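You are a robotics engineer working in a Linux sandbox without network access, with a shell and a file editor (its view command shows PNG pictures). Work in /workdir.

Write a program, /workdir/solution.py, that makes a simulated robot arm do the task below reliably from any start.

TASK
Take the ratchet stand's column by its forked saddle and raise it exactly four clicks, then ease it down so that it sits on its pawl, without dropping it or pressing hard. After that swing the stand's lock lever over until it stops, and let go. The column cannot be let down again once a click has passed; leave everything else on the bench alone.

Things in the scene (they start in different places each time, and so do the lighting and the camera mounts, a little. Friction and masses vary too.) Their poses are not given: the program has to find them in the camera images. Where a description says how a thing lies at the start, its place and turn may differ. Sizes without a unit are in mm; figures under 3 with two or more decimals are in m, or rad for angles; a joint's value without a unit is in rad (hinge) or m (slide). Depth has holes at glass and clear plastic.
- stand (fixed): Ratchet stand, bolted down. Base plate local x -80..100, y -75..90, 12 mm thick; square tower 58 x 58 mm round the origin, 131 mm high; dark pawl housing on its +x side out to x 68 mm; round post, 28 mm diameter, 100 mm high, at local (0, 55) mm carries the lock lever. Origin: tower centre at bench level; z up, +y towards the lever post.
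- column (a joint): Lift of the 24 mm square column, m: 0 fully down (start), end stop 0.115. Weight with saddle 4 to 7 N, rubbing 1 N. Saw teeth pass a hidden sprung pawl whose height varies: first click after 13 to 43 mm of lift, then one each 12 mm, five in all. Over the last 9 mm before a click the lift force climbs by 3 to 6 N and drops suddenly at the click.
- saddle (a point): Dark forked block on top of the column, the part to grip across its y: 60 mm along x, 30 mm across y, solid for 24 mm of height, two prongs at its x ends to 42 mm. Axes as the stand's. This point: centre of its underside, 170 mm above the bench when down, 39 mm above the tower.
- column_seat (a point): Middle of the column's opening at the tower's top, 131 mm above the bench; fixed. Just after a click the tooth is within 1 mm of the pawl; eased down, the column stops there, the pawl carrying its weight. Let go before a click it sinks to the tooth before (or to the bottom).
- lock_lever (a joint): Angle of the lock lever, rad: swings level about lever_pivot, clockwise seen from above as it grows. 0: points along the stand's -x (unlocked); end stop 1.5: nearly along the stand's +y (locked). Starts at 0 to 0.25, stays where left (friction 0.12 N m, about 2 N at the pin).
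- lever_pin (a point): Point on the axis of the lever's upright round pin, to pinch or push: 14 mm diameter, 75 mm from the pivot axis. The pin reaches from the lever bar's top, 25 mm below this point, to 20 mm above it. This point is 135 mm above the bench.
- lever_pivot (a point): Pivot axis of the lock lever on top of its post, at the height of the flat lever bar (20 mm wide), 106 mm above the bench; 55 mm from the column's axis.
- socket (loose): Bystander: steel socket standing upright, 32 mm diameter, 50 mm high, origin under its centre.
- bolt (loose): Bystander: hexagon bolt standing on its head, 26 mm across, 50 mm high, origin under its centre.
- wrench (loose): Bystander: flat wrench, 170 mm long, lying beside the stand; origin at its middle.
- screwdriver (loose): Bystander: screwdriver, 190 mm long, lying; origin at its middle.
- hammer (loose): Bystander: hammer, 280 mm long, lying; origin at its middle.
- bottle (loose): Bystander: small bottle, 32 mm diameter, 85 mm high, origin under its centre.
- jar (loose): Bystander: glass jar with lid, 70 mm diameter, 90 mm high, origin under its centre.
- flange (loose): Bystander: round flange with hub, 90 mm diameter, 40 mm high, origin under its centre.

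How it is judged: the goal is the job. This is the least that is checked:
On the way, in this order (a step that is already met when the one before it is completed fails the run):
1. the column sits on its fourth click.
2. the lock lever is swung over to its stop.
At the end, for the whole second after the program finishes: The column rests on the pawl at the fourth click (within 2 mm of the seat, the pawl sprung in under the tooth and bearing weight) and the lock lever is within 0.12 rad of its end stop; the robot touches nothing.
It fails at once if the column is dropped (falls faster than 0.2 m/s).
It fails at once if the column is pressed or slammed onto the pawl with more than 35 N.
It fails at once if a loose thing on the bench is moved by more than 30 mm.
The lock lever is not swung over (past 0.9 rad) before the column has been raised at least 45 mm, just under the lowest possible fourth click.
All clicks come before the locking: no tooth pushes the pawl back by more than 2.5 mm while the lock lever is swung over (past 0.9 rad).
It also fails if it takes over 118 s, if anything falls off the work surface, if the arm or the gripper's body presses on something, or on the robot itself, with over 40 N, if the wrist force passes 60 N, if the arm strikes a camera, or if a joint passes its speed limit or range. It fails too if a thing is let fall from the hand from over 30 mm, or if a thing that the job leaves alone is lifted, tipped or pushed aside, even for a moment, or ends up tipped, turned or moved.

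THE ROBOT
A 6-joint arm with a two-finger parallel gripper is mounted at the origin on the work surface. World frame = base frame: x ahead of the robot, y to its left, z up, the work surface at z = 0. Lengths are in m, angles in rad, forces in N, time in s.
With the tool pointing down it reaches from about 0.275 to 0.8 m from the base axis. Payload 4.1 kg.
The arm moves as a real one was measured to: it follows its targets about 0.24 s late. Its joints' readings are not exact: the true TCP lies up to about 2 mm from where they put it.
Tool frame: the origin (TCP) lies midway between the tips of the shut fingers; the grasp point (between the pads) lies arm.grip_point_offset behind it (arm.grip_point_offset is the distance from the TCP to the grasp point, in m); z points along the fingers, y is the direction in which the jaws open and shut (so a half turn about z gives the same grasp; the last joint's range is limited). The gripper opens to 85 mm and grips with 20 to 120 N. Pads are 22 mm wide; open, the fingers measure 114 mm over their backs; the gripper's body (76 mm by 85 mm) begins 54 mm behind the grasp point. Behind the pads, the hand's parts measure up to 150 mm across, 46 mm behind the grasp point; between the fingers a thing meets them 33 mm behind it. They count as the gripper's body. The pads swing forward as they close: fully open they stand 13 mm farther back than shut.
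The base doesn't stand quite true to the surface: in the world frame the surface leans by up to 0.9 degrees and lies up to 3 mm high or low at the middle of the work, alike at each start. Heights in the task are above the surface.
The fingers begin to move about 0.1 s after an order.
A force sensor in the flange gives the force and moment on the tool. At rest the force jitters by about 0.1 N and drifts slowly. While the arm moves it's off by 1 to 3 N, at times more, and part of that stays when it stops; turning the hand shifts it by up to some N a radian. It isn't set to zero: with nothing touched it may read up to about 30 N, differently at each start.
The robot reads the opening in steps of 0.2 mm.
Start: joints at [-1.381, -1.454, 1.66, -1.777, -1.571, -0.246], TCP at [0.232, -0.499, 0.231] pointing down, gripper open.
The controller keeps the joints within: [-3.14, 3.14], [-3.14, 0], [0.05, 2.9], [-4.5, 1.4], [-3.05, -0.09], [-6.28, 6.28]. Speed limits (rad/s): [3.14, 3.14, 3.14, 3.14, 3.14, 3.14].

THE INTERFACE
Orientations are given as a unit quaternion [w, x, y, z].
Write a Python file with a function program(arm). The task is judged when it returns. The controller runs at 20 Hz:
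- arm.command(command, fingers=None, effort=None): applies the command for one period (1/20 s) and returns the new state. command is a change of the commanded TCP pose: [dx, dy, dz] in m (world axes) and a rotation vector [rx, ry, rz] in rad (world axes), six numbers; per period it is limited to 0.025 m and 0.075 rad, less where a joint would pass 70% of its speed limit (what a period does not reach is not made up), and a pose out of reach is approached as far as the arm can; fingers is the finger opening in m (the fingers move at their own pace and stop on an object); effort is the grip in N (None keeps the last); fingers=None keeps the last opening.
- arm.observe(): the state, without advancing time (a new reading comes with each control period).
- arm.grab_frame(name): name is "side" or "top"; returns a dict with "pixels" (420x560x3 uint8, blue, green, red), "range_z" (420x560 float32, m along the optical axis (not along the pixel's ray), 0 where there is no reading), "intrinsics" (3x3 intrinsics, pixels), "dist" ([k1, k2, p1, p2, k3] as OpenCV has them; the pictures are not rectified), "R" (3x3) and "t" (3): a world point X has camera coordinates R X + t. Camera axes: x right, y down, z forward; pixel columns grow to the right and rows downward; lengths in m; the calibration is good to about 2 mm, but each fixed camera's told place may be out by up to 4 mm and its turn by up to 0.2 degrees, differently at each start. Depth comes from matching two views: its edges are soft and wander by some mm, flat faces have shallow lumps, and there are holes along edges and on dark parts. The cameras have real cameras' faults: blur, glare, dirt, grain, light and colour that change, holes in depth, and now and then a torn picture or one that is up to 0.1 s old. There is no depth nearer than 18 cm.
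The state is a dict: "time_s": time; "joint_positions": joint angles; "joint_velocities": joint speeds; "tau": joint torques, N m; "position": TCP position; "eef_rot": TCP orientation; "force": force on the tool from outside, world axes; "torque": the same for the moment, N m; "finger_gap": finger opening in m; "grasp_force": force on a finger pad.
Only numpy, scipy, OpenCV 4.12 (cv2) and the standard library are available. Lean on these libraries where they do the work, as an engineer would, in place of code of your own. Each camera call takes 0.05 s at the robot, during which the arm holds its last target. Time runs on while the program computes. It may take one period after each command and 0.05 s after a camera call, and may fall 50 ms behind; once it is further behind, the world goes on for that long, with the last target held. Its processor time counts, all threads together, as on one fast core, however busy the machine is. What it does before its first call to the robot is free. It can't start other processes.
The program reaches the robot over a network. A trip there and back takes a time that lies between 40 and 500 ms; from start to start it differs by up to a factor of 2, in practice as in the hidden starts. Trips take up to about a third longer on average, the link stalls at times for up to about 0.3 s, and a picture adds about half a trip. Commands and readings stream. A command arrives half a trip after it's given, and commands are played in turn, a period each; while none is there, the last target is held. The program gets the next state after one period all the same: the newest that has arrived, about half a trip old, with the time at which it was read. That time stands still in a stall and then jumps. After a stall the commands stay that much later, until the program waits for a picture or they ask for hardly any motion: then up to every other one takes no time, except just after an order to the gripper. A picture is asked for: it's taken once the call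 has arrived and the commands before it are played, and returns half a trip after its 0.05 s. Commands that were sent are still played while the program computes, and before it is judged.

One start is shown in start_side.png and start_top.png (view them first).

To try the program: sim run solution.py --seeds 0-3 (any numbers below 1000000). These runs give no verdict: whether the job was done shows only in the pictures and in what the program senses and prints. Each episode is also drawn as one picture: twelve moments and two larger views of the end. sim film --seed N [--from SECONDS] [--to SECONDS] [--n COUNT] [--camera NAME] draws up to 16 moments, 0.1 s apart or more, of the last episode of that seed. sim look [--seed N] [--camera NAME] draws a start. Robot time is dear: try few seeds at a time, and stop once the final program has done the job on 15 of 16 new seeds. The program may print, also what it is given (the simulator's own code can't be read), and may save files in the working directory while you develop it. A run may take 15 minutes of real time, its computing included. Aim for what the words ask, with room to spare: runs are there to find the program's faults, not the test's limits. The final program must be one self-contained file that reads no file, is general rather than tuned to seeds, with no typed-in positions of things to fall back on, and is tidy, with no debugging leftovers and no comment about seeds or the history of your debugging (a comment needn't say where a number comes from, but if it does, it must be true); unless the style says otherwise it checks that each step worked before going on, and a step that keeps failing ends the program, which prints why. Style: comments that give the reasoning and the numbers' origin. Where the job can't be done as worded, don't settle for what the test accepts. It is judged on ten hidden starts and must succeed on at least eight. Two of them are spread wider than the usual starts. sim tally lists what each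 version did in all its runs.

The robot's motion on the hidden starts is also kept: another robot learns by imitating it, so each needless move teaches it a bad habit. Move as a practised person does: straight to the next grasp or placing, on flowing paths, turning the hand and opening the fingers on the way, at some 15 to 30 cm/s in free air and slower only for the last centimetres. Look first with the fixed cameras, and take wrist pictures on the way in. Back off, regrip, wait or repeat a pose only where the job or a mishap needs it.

View /workdir/start_side.png

View /workdir/start_top.png

```bash
cd /workdir; ls -la; sim --help; sim run --help; sim look --help; nproc; python3 -c "import matplotlib; print(matplotlib.__version__)"
```

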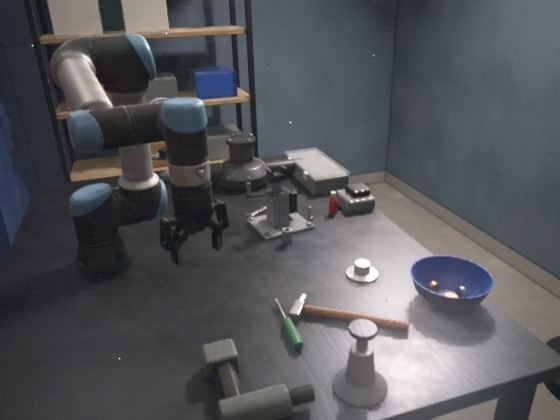

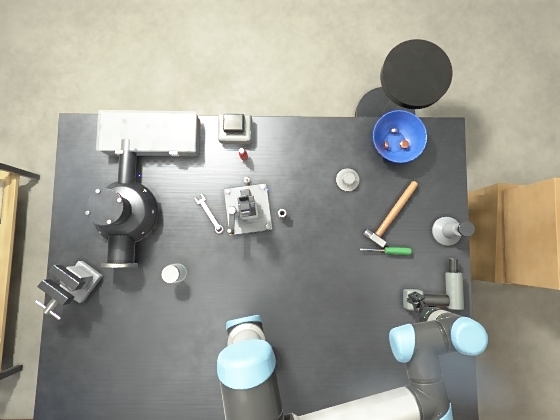

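```text
total 548
drwxr-xr-x  3 agent agent   4096 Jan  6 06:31 .
drwxr-xr-x 23 root  root    4096 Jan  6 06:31 ..
drwxr-xr-x  2 agent agent   4096 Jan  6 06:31 pics
-rw-r--r--  1 agent agent 274898 Jan  1  1970 start_side.png
-rw-r--r--  1 agent agent 267155 Jan  1  1970 start_top.png
usage: sim [-h] {run,look,film,tally} ...

positional arguments:
  {run,look,film,tally}

options:
  -h, --help            show this help message and exit
usage: sim run [-h] [--seeds SEEDS] [--film] program

positional arguments:
  program

options:
  -h, --help     show this help message and exit
  --seeds SEEDS
  --film
usage: sim look [-h] [--seed SEED] [--camera CAMERA]

options:
  -h, --help       show this help message and exit
  --seed SEED
  --camera CAMERA
4
Traceback (most recent call last):
  File "<string>", line 1, in <module>
    import matplotlib; print(matplotlib.__version__)
    ^^^^^^^^^^^^^^^^^
ModuleNotFoundError: No module named 'matplotlib'
```

```bash
cd /workdir; mkdir -p data; cat > grab.py <<'E'
import numpy as np, pickle, time, os
def program(arm):
    s=arm.observe(); print(s, arm.grip_point_offset, [a for a in dir(arm) if not a.startswith('_')])
    fr=[]
    for i in range(4):
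        for n in ('top','side'):
            f=arm.grab_frame(n); fr.append((n,f)); print(n,arm.observe()['time_s'])
    k=len(os.listdir('data'))
    pickle.dump(fr,open('data/f%d_%d.pkl'%(k,int(abs(fr[0][1]['t'][0])*1e6)),'wb'))
    for n,f in fr[:2]: print(n,f['intrinsics'],f['dist'],f['R'],f['t'],-f['R'].T@f['t'])
E
sim run grab.py --seeds 0-0; ls data pics
```

```text
seed 0: ran (4.03 s)
  peaks (forces smoothed over 0.04 s; joint_speed as a share of its limit): {'wrist_N': 0.02, 'joint_speed': 0.0}
  printed:
    {'time_s': 0.0, 'joint_positions': array([-1.381104, -1.4535  ,  1.660008, -1.777296, -1.5708  , -0.246108]), 'joint_velocities': array([ 0.00155269, -0.00045588, -0.00237095, -0.00070465, -0.00141032,
            0.00012529]), 'tau': array([-3.48656609e-01, -2.76928365e+01, -2.27176446e+01, -2.52980083e+00,
           -1.72724606e-02,  2.88912538e-03]), 'position': array([ 0.23217258, -0.49857108,  0.23130186]), 'eef_rot': array([-1.76429777e-06,  8.43248498e-01, -5.37523926e-01, -4.19454892e-06]), 'force': array([ 2.33939721,  4.02388118, -6.70986342]), 'torque': array([ 0.1277633 , -0.01623365,  0.03528866]), 'grasp_force': 0.0, 'finger_gap': 0.085478} 0.0187 ['PlanningError', 'command', 'grab_frame', 'grip_point_offset', 'observe']
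    top 0.25
    side 0.5833
    top 0.9333
    side 1.2667
    top 1.625
    side 1.95
    top 2.3
    side 2.6417
    top [[347.6375   0.     282.3   ]
     [  0.     347.6375 216.2375]
     [  0.       0.       1.    ]] [0.0292 0.     0.     0.     0.    ] [[-0.00590381 -0.99996879 -0.00525091]
     [-0.99289721  0.00648588 -0.11879844]
     [ 0.11882879  0.00451225 -0.99290451]] [-0.09968627  0.54868852  1.27953393] [ 0.39215731 -0.10901547  1.3351149 ]
    side [[470.0675   0.     279.5   ]
     [  0.     470.0675 209.5   ]
     [  0.       0.       1.    ]] [0. 0. 0. 0. 0.] [[ 0.95167742 -0.30668819  0.01588843]
     [-0.1084733  -0.38410228 -0.91689639]
     [ 0.28730407  0.87086612 -0.39880894]] [-0.54898115  0.12773856  1.4155932 ] [ 0.1296035  -1.35209352  0.6903967 ]
1 run
data:
f0_99686.pkl

pics:
```

```bash
cd /workdir; sed -i '/print(n,f\[/d; s/; print(n,arm.observe()\[.time_s.\])//; s/s=arm.observe(); print.*/pass/' grab.py; echo "    print(k, arm.observe()['time_s'], [-f['R'].T@f['t'] for n,f in fr[:2]], fr[0][1]['t'][0])" >> grab.py; sim run grab.py --seeds 1-11; ls data pics
```

```text
seed 1: ran (4.08 s)
  peaks (forces smoothed over 0.04 s; joint_speed as a share of its limit): {'wrist_N': 0.02, 'joint_speed': 0.0}
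  printed:
    2 2.675 [array([ 0.37693519, -0.09935782,  1.3577043 ]), array([ 0.12899511, -1.33765731,  0.70467252])] -0.07904012878228331
seed 2: ran (4.25 s)
  peaks (forces smoothed over 0.04 s; joint_speed as a share of its limit): {'wrist_N': 0.02, 'joint_speed': 0.0}
  printed:
    3 2.85 [array([ 0.38658465, -0.08146853,  1.3609868 ]), array([ 0.12453587, -1.33510943,  0.72605735])] -0.11198161713068212
seed 3: ran (3.38 s)
  peaks (forces smoothed over 0.04 s; joint_speed as a share of its limit): {'wrist_N': 0.02, 'joint_speed': 0.0}
  printed:
    1 2.0167 [array([ 0.39983595, -0.09840068,  1.36231051]), array([ 0.10919674, -1.3301546 ,  0.69013288])] -0.08701594664176561
seed 4: ran (4.21 s)
  peaks (forces smoothed over 0.04 s; joint_speed as a share of its limit): {'wrist_N': 0.02, 'joint_speed': 0.0}
  printed:
    4 2.8 [array([ 0.37754573, -0.11220019,  1.36188186]), array([ 0.14459949, -1.36421407,  0.71910344])] -0.09004338236625205
seed 5: ran (3.67 s)
  peaks (forces smoothed over 0.04 s; joint_speed as a share of its limit): {'wrist_N': 0.02, 'joint_speed': 0.0}
  printed:
    5 2.2917 [array([ 0.38592186, -0.08680138,  1.34921614]), array([ 0.11308486, -1.34080236,  0.70885245])] -0.09269883660515581
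seed 6: ran (4.77 s)
  peaks (forces smoothed over 0.04 s; joint_speed as a share of its limit): {'wrist_N': 0.02, 'joint_speed': 0.0}
  printed:
    6 3.3417 [array([ 0.41396445, -0.11330552,  1.35024218]), array([ 0.13047824, -1.35349097,  0.70208117])] -0.11144975904098177
seed 7: ran (4.6 s)
  peaks (forces smoothed over 0.04 s; joint_speed as a share of its limit): {'wrist_N': 0.02, 'joint_speed': 0.0}
  printed:
    8 3.1833 [array([ 0.37437299, -0.10761094,  1.34112188]), array([ 0.11149188, -1.35760219,  0.70942244])] -0.09299559520241217
seed 8: ran (3.93 s)
  peaks (forces smoothed over 0.04 s; joint_speed as a share of its limit): {'wrist_N': 0.02, 'joint_speed': 0.0}
  printed:
    7 2.5333 [array([ 0.40794105, -0.0892471 ,  1.35223427]), array([ 0.14444262, -1.34959806,  0.72774203])] -0.12344490352448051
seed 9: ran (4.34 s)
  peaks (forces smoothed over 0.04 s; joint_speed as a share of its limit): {'wrist_N': 0.02, 'joint_speed': 0.0}
  printed:
    9 2.9333 [array([ 0.38496515, -0.10054335,  1.36146958]), array([ 0.142892  , -1.33637018,  0.7139556 ])] -0.08206125976044028
seed 10: ran (4.74 s)
  peaks (forces smoothed over 0.04 s; joint_speed as a share of its limit): {'wrist_N': 0.02, 'joint_speed': 0.0}
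  printed:
    11 3.3167 [array([ 0.41246801, -0.10730032,  1.36782286]), array([ 0.14651506, -1.33523405,  0.72833449])] -0.12004870489856846
seed 11: ran (4.18 s)
  peaks (forces smoothed over 0.04 s; joint_speed as a share of its limit): {'wrist_N': 0.02, 'joint_speed': 0.0}
  printed:
    10 2.775 [array([ 0.38386736, -0.10687608,  1.36744553]), array([ 0.13530048, -1.35427136,  0.73080526])] -0.07647687928409608
11 run
data:
f0_99686.pkl
f10_76476.pkl
f11_120048.pkl
f1_87015.pkl
f2_79040.pkl
f3_111981.pkl
f4_90043.pkl
f5_92698.pkl
f6_111449.pkl
f7_123444.pkl
f8_92995.pkl
f9_82061.pkl

pics:
```

```bash
cd /workdir/data; i=0; for f in f0_* f2_* f3_* f1_* f4_* f5_* f6_* f8_* f7_* f9_* f11_* f10_*; do mv $f s$i.pkl; i=$((i+1)); done; cd ..
cat > v.py <<'E'
import numpy as np,cv2,pickle
ims=[]
for s in range(12):
    fr=pickle.load(open(f'data/s{s}.pkl','rb'))
    ims.append(fr[0][1]['pixels'][60:360,60:500])
cv2.imwrite('pics/a.png',np.vstack([np.hstack(ims[i:i+4]) for i in (0,4,8)]))
ims=[]
for s in range(12):
    fr=pickle.load(open(f'data/s{s}.pkl','rb'))
    ims.append(fr[1][1]['pixels'][60:360,60:500])
cv2.imwrite('pics/b.png',np.vstack([np.hstack(ims[i:i+4]) for i in (0,4,8)]))
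E
python3 v.py
```

View /workdir/pics/a.png

View /workdir/pics/b.png

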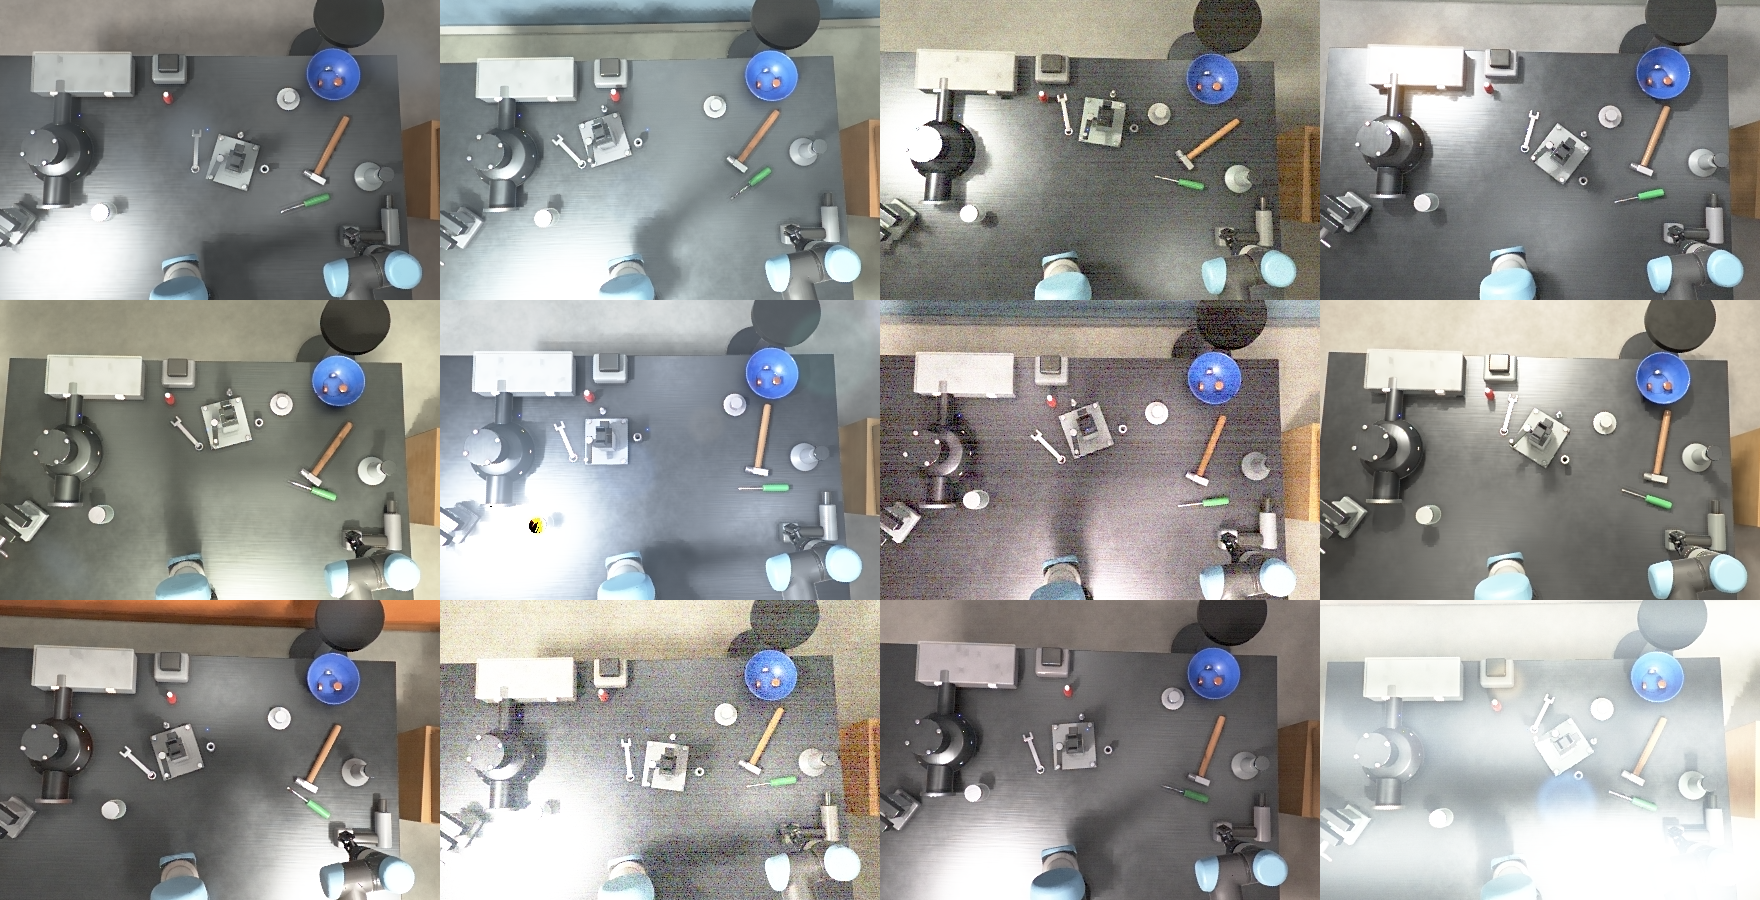

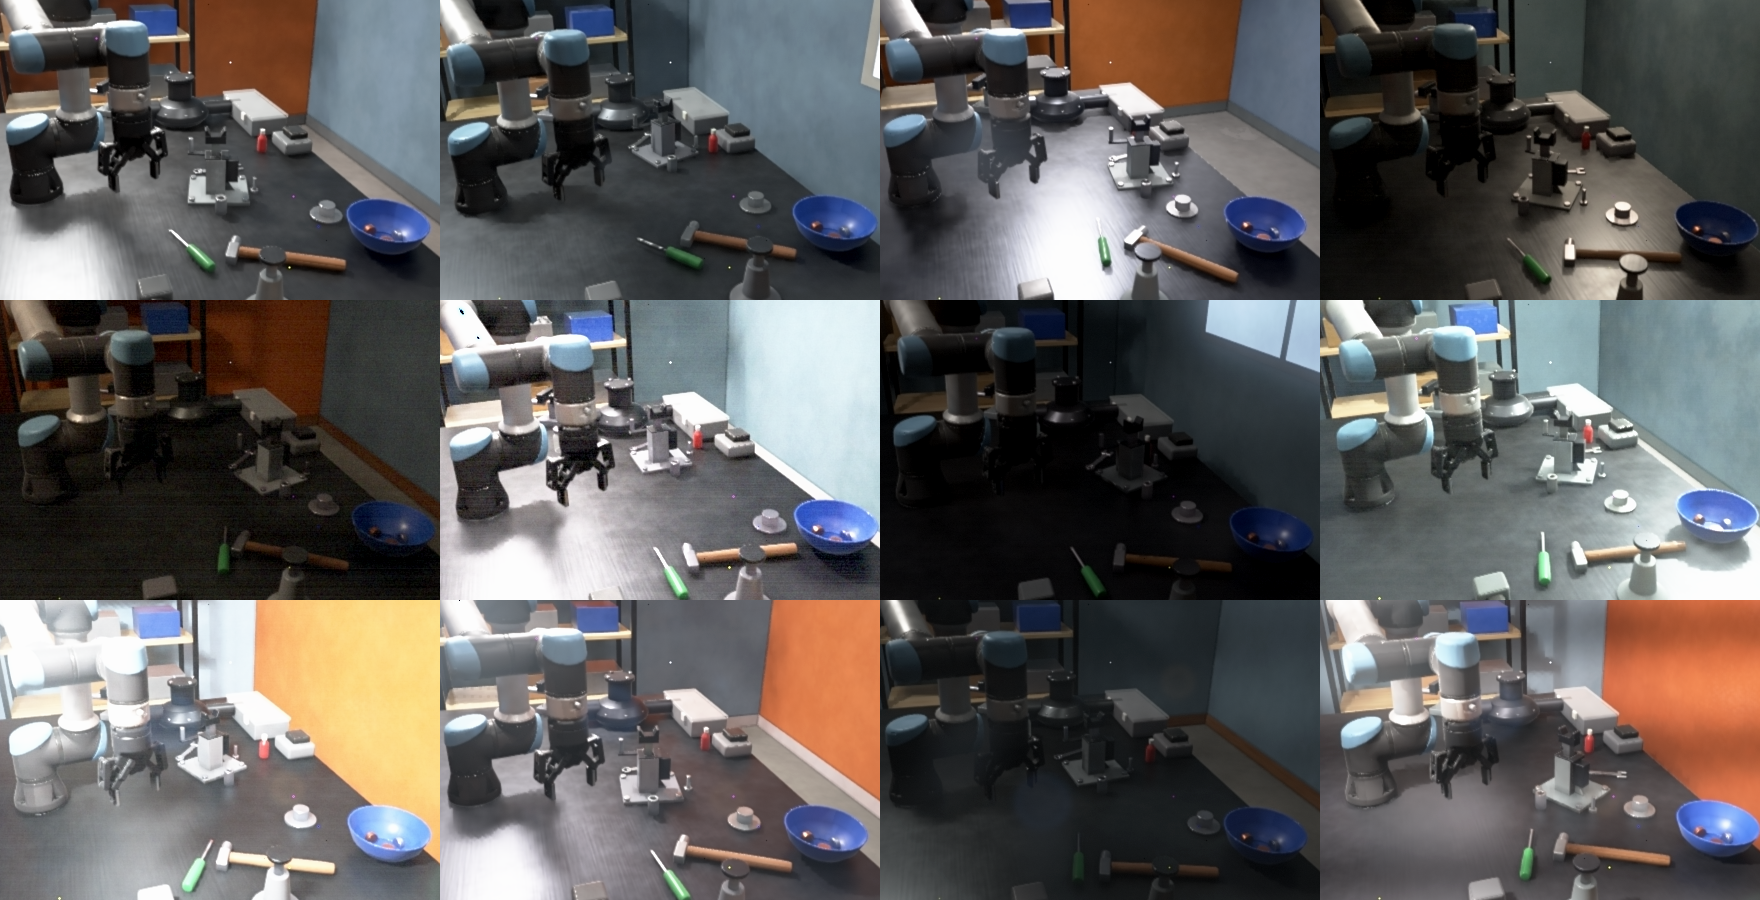

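```bash
cd /workdir; cat > lib.py <<'E'
import numpy as np,cv2,pickle
def load(s): return pickle.load(open(f'data/s{s}.pkl','rb'))
def cloud(f):
    h,w=f['range_z'].shape
    u,v=np.meshgrid(np.arange(w),np.arange(h))
    n=cv2.undistortPoints(np.stack([u,v],-1).reshape(-1,1,2).astype(np.float32),f['intrinsics'],np.array(f['dist'])).reshape(h,w,2)
    z=f['range_z'];P=np.dstack([n*z[...,None],z])
    return (P-f['t'])@f['R']
def proj(f,X):
    return cv2.projectPoints(np.array(X,float).reshape(-1,3),cv2.Rodrigues(f['R'])[0],f['t'],f['intrinsics'],np.array(f['dist']))[0].reshape(-1,2)
E
cat > v.py <<'E'
from lib import *
rows=[]
for s in (0,3,6,9,11):
    fr=load(s); f=fr[0][1]; P=cloud(f)
    m=(f['range_z']>0)&(P[...,2]>.11)&(abs(P[...,0]-.55)<.17)&(abs(P[...,1]+.05)<.25)
    c=np.median(P[m],0); print(s,c); c[2]=.08
    r=[]
    for k in (0,1):
        f=fr[k][1];u,v=proj(f,c)[0].astype(int); w=40 if k==0 else 50
        sl=np.s_[v-w:v+w,u-w:u+w]
        r.append(cv2.resize(f['pixels'][sl],(320,320),interpolation=cv2.INTER_CUBIC))
        for j in (k,k+2):
            f=fr[j][1];P=cloud(f)
            d=cv2.applyColorMap(np.clip((P[...,2]+.02)/.24*255,0,255).astype(np.uint8),cv2.COLORMAP_TURBO);d[f['range_z']==0]=0
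            r.append(cv2.resize(d[sl],(320,320),interpolation=cv2.INTER_NEAREST))
    rows.append(np.hstack(r))
cv2.imwrite('pics/a.png',np.vstack(rows))
E
python3 v.py
```

View /workdir/pics/a.png

```text
0 [ 0.5198282  -0.14898251  0.14581167]
3 [ 0.53409119 -0.14403671  0.14286385]
6 [ 0.63891305 -0.04303512  0.14206692]
9 [ 0.51118963 -0.11164925  0.15759921]
11 [ 0.57694357 -0.15695715  0.14047074]
```

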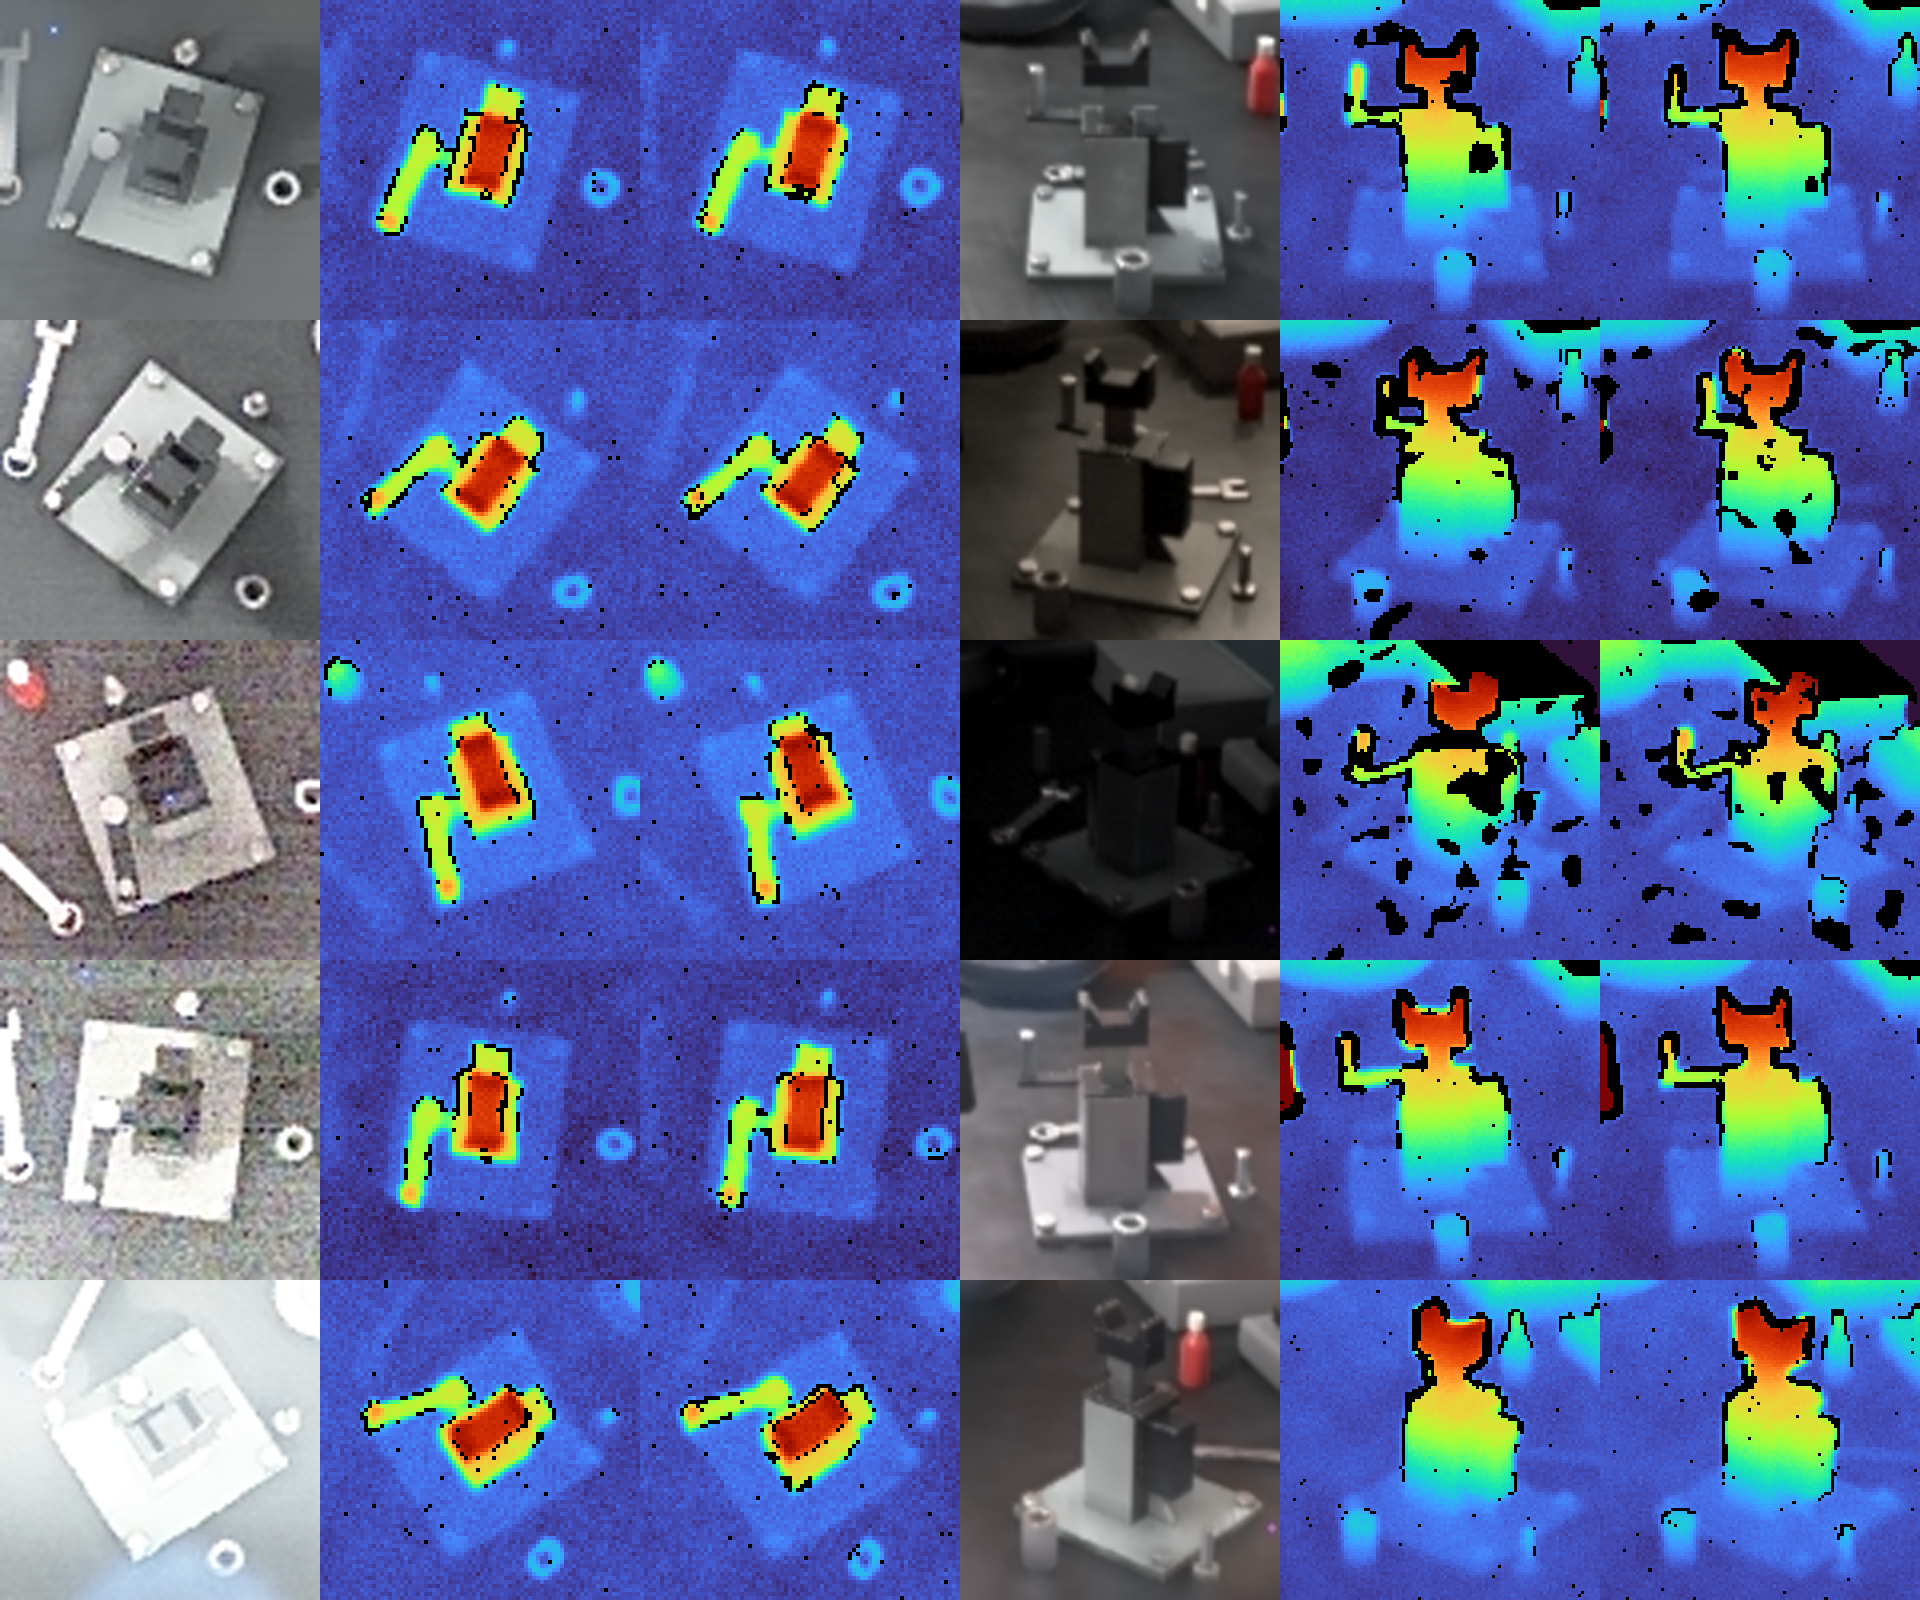

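```bash
cd /workdir; cat > percep.py <<'E'
import numpy as np, cv2
from scipy import ndimage
from scipy.optimize import least_squares
from scipy.spatial.transform import Rotation

PIVOT = np.array([0.0, 0.055, 0.0])
PIN_RADIUS_ARM = 0.075
BOXES = np.array([
    [-80, 100, -75, 90, 0, 12],
    [-29, 29, -29, 29, 0, 131],
    [29, 68, -17, 17, 45, 120],
    [-12, 12, -12, 12, 131, 170],
    [-30, 30, -15, 15, 170, 194],
    [-30, -22, -15, 15, 194, 212],
    [22, 30, -15, 15, 194, 212]]) / 1000
BAR = np.array([-83, 0, -10, 10, 102, 110]) / 1000

def rot_z(a):
    c, s = np.cos(a), np.sin(a)
    return np.array([[c, -s, 0], [s, c, 0], [0, 0, 1.0]])

class View:
    def __init__(self, frames):
        f = frames[0]
        stack = np.array([g["range_z"] for g in frames], float)
        valid = stack > 0
        count = valid.sum(0)
        ordered = np.sort(np.where(valid, stack, np.inf), 0)
        pick = lambda i: np.take_along_axis(ordered, i[None], 0)[0]
        self.depth = np.where(count > 0, (pick(np.maximum(count - 1, 0) // 2) + pick(count // 2)) / 2, 0)
        h, w = self.depth.shape
        px = np.stack(np.meshgrid(np.arange(w), np.arange(h)), -1).astype(np.float32)
        n = cv2.undistortPoints(px.reshape(-1, 1, 2), f["intrinsics"], np.array(f["dist"], float)).reshape(h, w, 2)
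        self.rays = np.dstack([n, np.ones((h, w))]) @ f["R"]
        self.eye = -f["R"].T @ f["t"]
        self.points = self.eye + self.rays * self.depth[..., None]
        self.valid = count > 0
        self.f=f

def bench_plane(view):
    p = view.points[::3, ::3][view.valid[::3, ::3]]
    r = np.hypot(p[:, 0], p[:, 1])
    p = p[(abs(p[:, 2]) < 0.025) & (r > 0.2) & (r < 0.8) & (p[:, 0] > 0)]
    A = np.c_[p[:, :2], np.ones(len(p))]
    keep = np.ones(len(p), bool)
    for band in (0.01, 0.006, 0.005, 0.005):
        c = np.linalg.lstsq(A[keep], p[keep, 2], rcond=None)[0]
        keep = abs(A @ c - p[:, 2]) < band
    return c
E
cat > v.py <<'E'
from lib import *
from percep import *
np.set_printoptions(precision=2,suppress=True)
for s in range(12):
    fr=load(s); out=[]
    for n in('top','side'):
        v=View([f for k,f in fr if k==n]); c=bench_plane(v); out+= [np.degrees(c[0]),np.degrees(c[1]),1000*(c@[.55,-.05,1])]
    print(s,np.array(out))
f=[f for k,f in fr if k=='top']
d=np.array([g['range_z'] for g in f]);print(np.std(d[:,250:280,200:230],0).mean())
ims=[]
for n in('top','side'):
  for s in (0,1,2):
    fr=load(s)
    v=View([f for k,f in fr if k==n]); c=bench_plane(v); h=v.points[...,2]-v.points[...,:2]@c[:2]-c[2]
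    ims.append(cv2.applyColorMap(np.clip((h+.01)/.02*255,0,255).astype(np.uint8),cv2.COLORMAP_TURBO))
cv2.imwrite('pics/a.png',np.vstack([np.hstack(ims[:3]),np.hstack(ims[3:])]))
E
python3 v.py
```

View /workdir/pics/a.png

```text
0 [ 0.49  0.48 -2.87  0.31  0.49 -3.84]
1 [ 0.39  0.61 -3.75  0.39  0.37 -4.13]
2 [ 0.64  0.4   1.02  0.67  0.49 -0.78]
3 [ 0.52  0.28 -0.17  0.5   0.19 -8.61]
4 [ 0.42  0.38 -6.15  0.39  0.48 -1.3 ]
5 [ 0.48  0.44 -4.36  0.53  0.54 -0.31]
6 [ 0.52  0.21  0.37  0.69  0.36 -0.51]
7 [ 0.61  0.35 -4.73  0.46  0.39 -1.9 ]
8 [ 0.48  0.43 -0.27  0.42  0.32 -4.97]
9 [ 0.52  0.4  -6.03  0.35  0.62 -3.09]
10 [ 0.43  0.53 -6.65  0.37  0.58  0.45]
11 [0.37 0.39 0.47 0.4  0.49 0.85]
0.006972517
```

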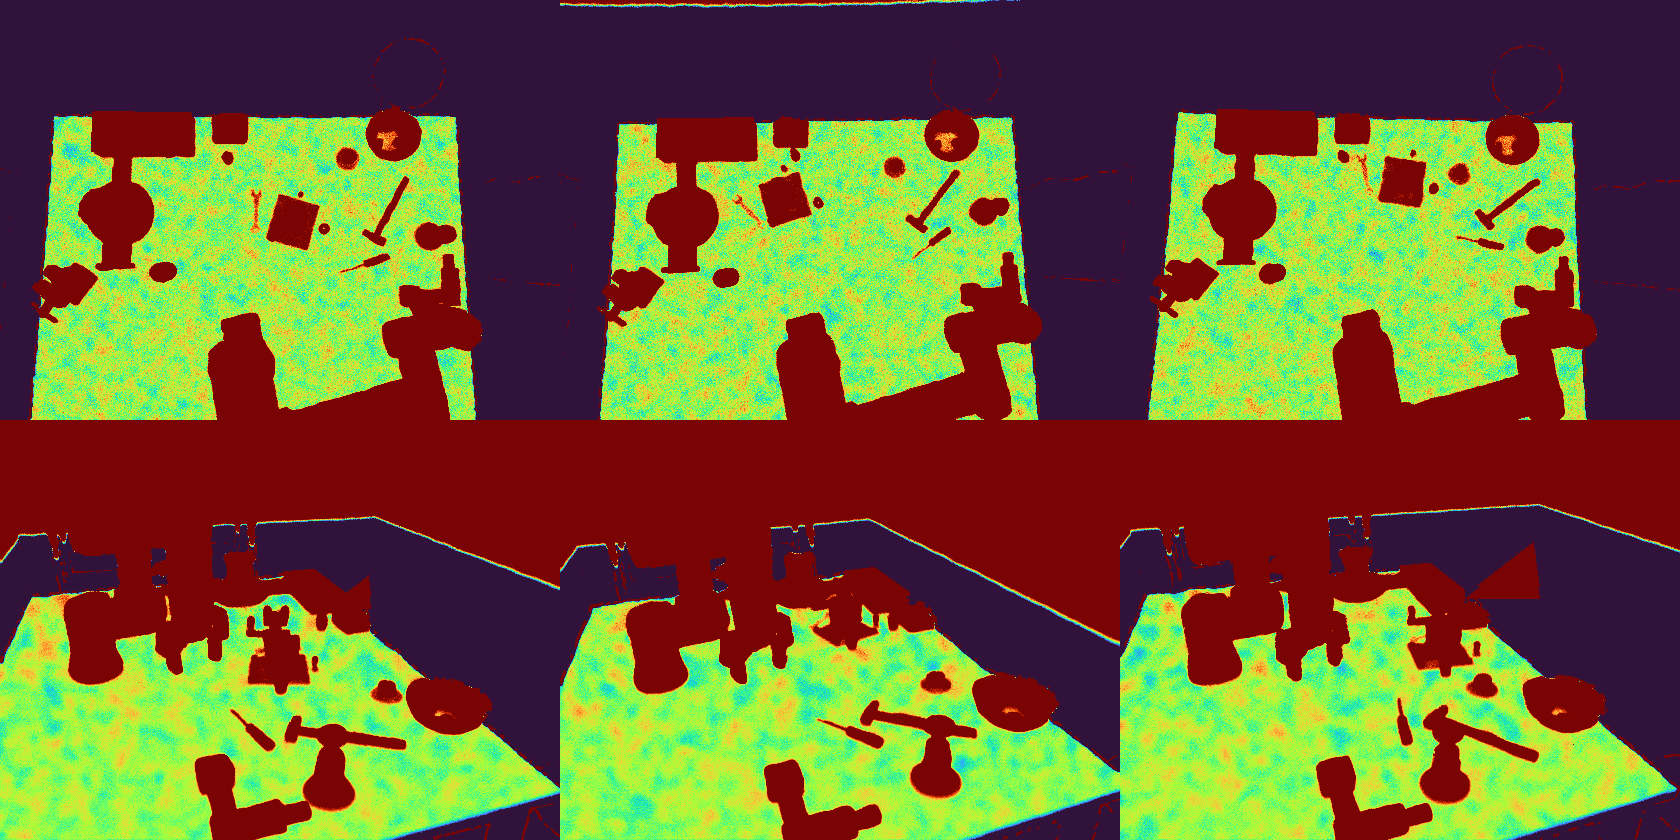

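```bash
cd /workdir; cat >> percep.py <<'E'

def bench_axes(plane):
    n = np.array([-plane[0], -plane[1], 1.0]); n /= np.linalg.norm(n)
    return Rotation.align_vectors([n], [[0, 0, 1]])[0].as_matrix()

def solids(lever):
    """(box, frame rotation, frame origin)"""
    out = [(b, np.eye(3), np.zeros(3)) for b in BOXES]
    out += [(b, rot_z(-lever), PIVOT) for b in LEVER_BOXES]
    return out
LEVER_BOXES = np.array([[-84, 0, -10, 10, 102, 110], [-81.2, -68.8, -6.2, 6.2, 110, 155], [-12.4, 12.4, -12.4, 12.4, 12, 114]]) / 1000

def cast(eye, rays, boxes):
    inv = (1 / rays).astype(np.float32)
    best = np.full(rays.shape[1], np.inf, np.float32)
    for b in boxes:
        t0 = (b[0::2] - eye).astype(np.float32)[:, None] * inv
        t1 = (b[1::2] - eye).astype(np.float32)[:, None] * inv
        near, far = np.minimum(t0, t1).max(0), np.maximum(t0, t1).min(0)
        best = np.where(near < far, np.minimum(best, near), best)
    return best

def model_height(xy, lever):
    h = np.zeros(len(xy))
    for boxes, p in ((BOXES, xy), (LEVER_BOXES, (xy - PIVOT[:2]) @ rot_z(-lever)[:2, :2])):
        for b in boxes:
            inside = (p[:, 0] > b[0]) & (p[:, 0] < b[1]) & (p[:, 1] > b[2]) & (p[:, 1] < b[3])
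            h[inside] = np.maximum(h[inside], b[5])
    return h

def rough_pose(view, plane):
    p = view.points
    h = p[..., 2] - p[..., :2] @ plane[:2] - plane[2]
    r = np.hypot(p[..., 0], p[..., 1])
    labels, n = ndimage.label(view.valid & (h > 0.17) & (h < 0.23) & (r > 0.25) & (r < 0.9))
    best = (np.inf, None)
    sizes = np.bincount(labels.ravel())
    for i in range(1, n + 1):
        if not 50 < sizes[i] < 400: continue
        c = p[labels == i][:, :2].mean(0)
        near = view.valid & (np.linalg.norm(p[..., :2] - c, axis=-1) < 0.1)
        xy, hh = p[near][:, :2] - c, h[near]
        for yaw in np.arange(-np.pi, np.pi, 0.1):
            cost = np.minimum(abs(model_height(xy @ rot_z(yaw)[:2, :2], 0.12) - hh), 0.04).mean()
            if cost < best[0]: best = (cost, np.array([*c, yaw, 0.12]))
    return best

def fit_view(view, plane, guess, blur, dbg=None):
    tilt = bench_axes(plane)
    def pose(q):
        return tilt @ rot_z(q[2]), np.array([q[0], q[1], plane @ [q[0], q[1], 1]])
    R, o = pose(guess)
    corners = np.array([[x, y, z] for x in (-.1, .11) for y in (-.085, .1) for z in (0, .215)]) @ R.T + o
    f=view.f
    uv = cv2.projectPoints(corners, cv2.Rodrigues(f["R"])[0], f["t"], f["intrinsics"], np.array(f["dist"], float))[0][:, 0]
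    (u0, v0), (u1, v1) = np.maximum(uv.min(0), 0).astype(int), uv.max(0).astype(int)
    win = np.s_[v0:v1, u0:u1]
    seen, valid = view.depth[win], view.valid[win]
    fine = cv2.resize(view.rays[win], None, fx=2, fy=2, interpolation=cv2.INTER_LINEAR)
    rays = fine.reshape(-1, 3).T
    def render(q):
        R, o = pose(q)
        eye, d = R.T @ (view.eye - o), R.T @ rays
        L = rot_z(-q[3])
        t = np.minimum(cast(eye, d, BOXES), cast(L.T @ (eye - PIVOT), L.T @ d, LEVER_BOXES))
        t = np.minimum(t, -eye[2] / d[2]).reshape(fine.shape[:2]).astype(np.float32)
        return cv2.resize(cv2.GaussianBlur(t, (0, 0), 2 * blur), seen.shape[::-1], interpolation=cv2.INTER_AREA)
    q = np.array(guess, float)
    steps = np.array([0.0015, 0.0015, 0.02, 0.03])
    for it in range(8):
        m = render(q)
        J = np.stack([(render(q + d) - render(q - d))[valid] / 2 for d in np.diag(steps)], 1)
        res = (seen - m)[valid]
        slope = np.hypot(*np.gradient(m))[valid]
        sigma = 0.003 + 0.4 * slope
        w = 1 / sigma**2 / (1 + (res / sigma / 2) ** 2)
        dq = np.linalg.solve(J.T @ (J * w[:, None]) + np.eye(4), J.T @ (w * res))
        q += dq * steps
        if abs(dq).max() < 0.1: break
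    if dbg is not None: dbg.append((seen, render(q), valid, it))
    return q
E
cat > v.py <<'E'
from lib import *
from percep import *
import time,warnings
warnings.simplefilter('ignore')
np.set_printoptions(precision=2,suppress=True,linewidth=150)
ims=[];PP=[]
for s in range(12):
    fr=load(s); t=time.time()
    vs=[View([f for k,f in fr if k==n]) for n in('top','side')]; pl=[bench_plane(v) for v in vs]
    c,g=rough_pose(vs[0],pl[0]); dbg=[]
    q0=fit_view(vs[0],pl[0],g,.7,dbg); q1=fit_view(vs[1],pl[1],q0,1.,dbg)
    U=np.array([1000,1000,57.3,57.3])
    print(s,round(c,4),q0*U,(g-q0)*U,(q1-q0)*U,[d[3] for d in dbg],round(time.time()-t,2))
    for v,p,q in zip(vs,pl,(q0,q1)):
        P=(v.points[v.valid]-[q[0],q[1],p@[q[0],q[1],1]])@(bench_axes(p)@rot_z(q[2])); PP.append(P[(abs(P[:,:2])<.13).all(1)])
    if s<6:
      ims.append(np.vstack([cv2.resize(cv2.applyColorMap(np.clip(((a-b)*va+.03)/.06*255,0,255).astype(np.uint8),cv2.COLORMAP_TURBO),(300,300),interpolation=0) for a,b,va,_ in dbg]))
row=[]
for P,ax in ((np.vstack(PP[1::2]),(0,2)),(np.vstack(PP[1::2]),(1,2)),(np.vstack(PP[0::2]),(0,1))):
    if ax==(0,1): P=P[P[:,2]>.09]
    H=np.histogram2d(P[:,ax[1]],P[:,ax[0]],300,[[0,.3] if ax[1]==2 else [-.15,.15],[-.15,.15]])[0][::-1]
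    im=cv2.cvtColor(cv2.resize(np.clip(np.sqrt(H)*70,0,255).astype(np.uint8),(600,600),interpolation=0),8)
    for k in range(0,600,20): im[k,::4]=(0,0,255);im[::4,k]=(0,0,255)
    row.append(im)
cv2.imwrite('pics/a.png',np.vstack([np.hstack(ims),np.hstack(row)]))
E
OMP_NUM_THREADS=1 python3 v.py
```

View /workdir/pics/a.png

```text
0 0.0079 [ 518.77 -147.01  -16.31    9.6 ] [-0.84 -2.23 -3.27 -2.72] [-4.79  0.68 -0.57 -3.56] [3, 7] 1.16
1 0.0108 [616.89 126.25  17.26   7.16] [-1.13 -2.95 -2.45 -0.28] [  3.63 -12.58   1.34   3.95] [3, 6] 1.03
2 0.0095 [ 680.58 -107.21   -7.56    4.95] [-2.73 -0.85 -0.56  1.92] [-2.35  3.89 -0.27 -1.02] [3, 4] 0.46
3 0.0082 [ 529.88 -143.58  -36.87   10.87] [-2.77 -1.12 -5.62 -3.99] [ 2.62  5.01 -1.49 -3.91] [5, 5] 0.92
4 0.0097 [ 682.72 -104.83   14.72    8.06] [-0.83 -0.31  0.09 -1.18] [-1.27 -0.93  1.21  4.94] [2, 4] 0.73
5 0.0109 [593.48 109.41   0.14   2.55] [-1.86 -2.01 -2.52  4.33] [-0.05  3.37 -0.01  2.38] [3, 7] 0.55
6 0.0091 [649.57 -49.6   21.34  10.33] [-2.47 -0.84 -6.53 -3.46] [ 3.36  1.89 -0.49 -1.91] [4, 3] 0.41
7 0.0102 [610.78 -66.41 -30.35  11.57] [-2.6  -2.08 -6.42 -4.69] [-2.57  3.23 -0.51 -1.94] [6, 4] 0.51
8 0.0088 [553.98  57.25  20.12   1.41] [-1.04 -1.93  0.42  5.47] [-0.54 -2.1  -1.4  -0.81] [3, 2] 0.75
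9 0.0076 [ 510.36 -111.91   -8.71    2.94] [-1.34 -0.83  0.6   3.93] [-9.28  2.56  0.44  2.11] [3, 7] 0.74
10 0.0084 [555.71  -1.83   5.74   5.04] [-0.06 -1.36 -2.39  1.83] [-1.9   5.51 -0.07 -0.75] [3, 4] 0.68
11 0.0092 [ 575.43 -156.46  -57.91   13.63] [-1.11 -1.31 -1.77 -6.75] [ 5.52  0.19 -0.27 -1.73] [3, 7] 0.68
```

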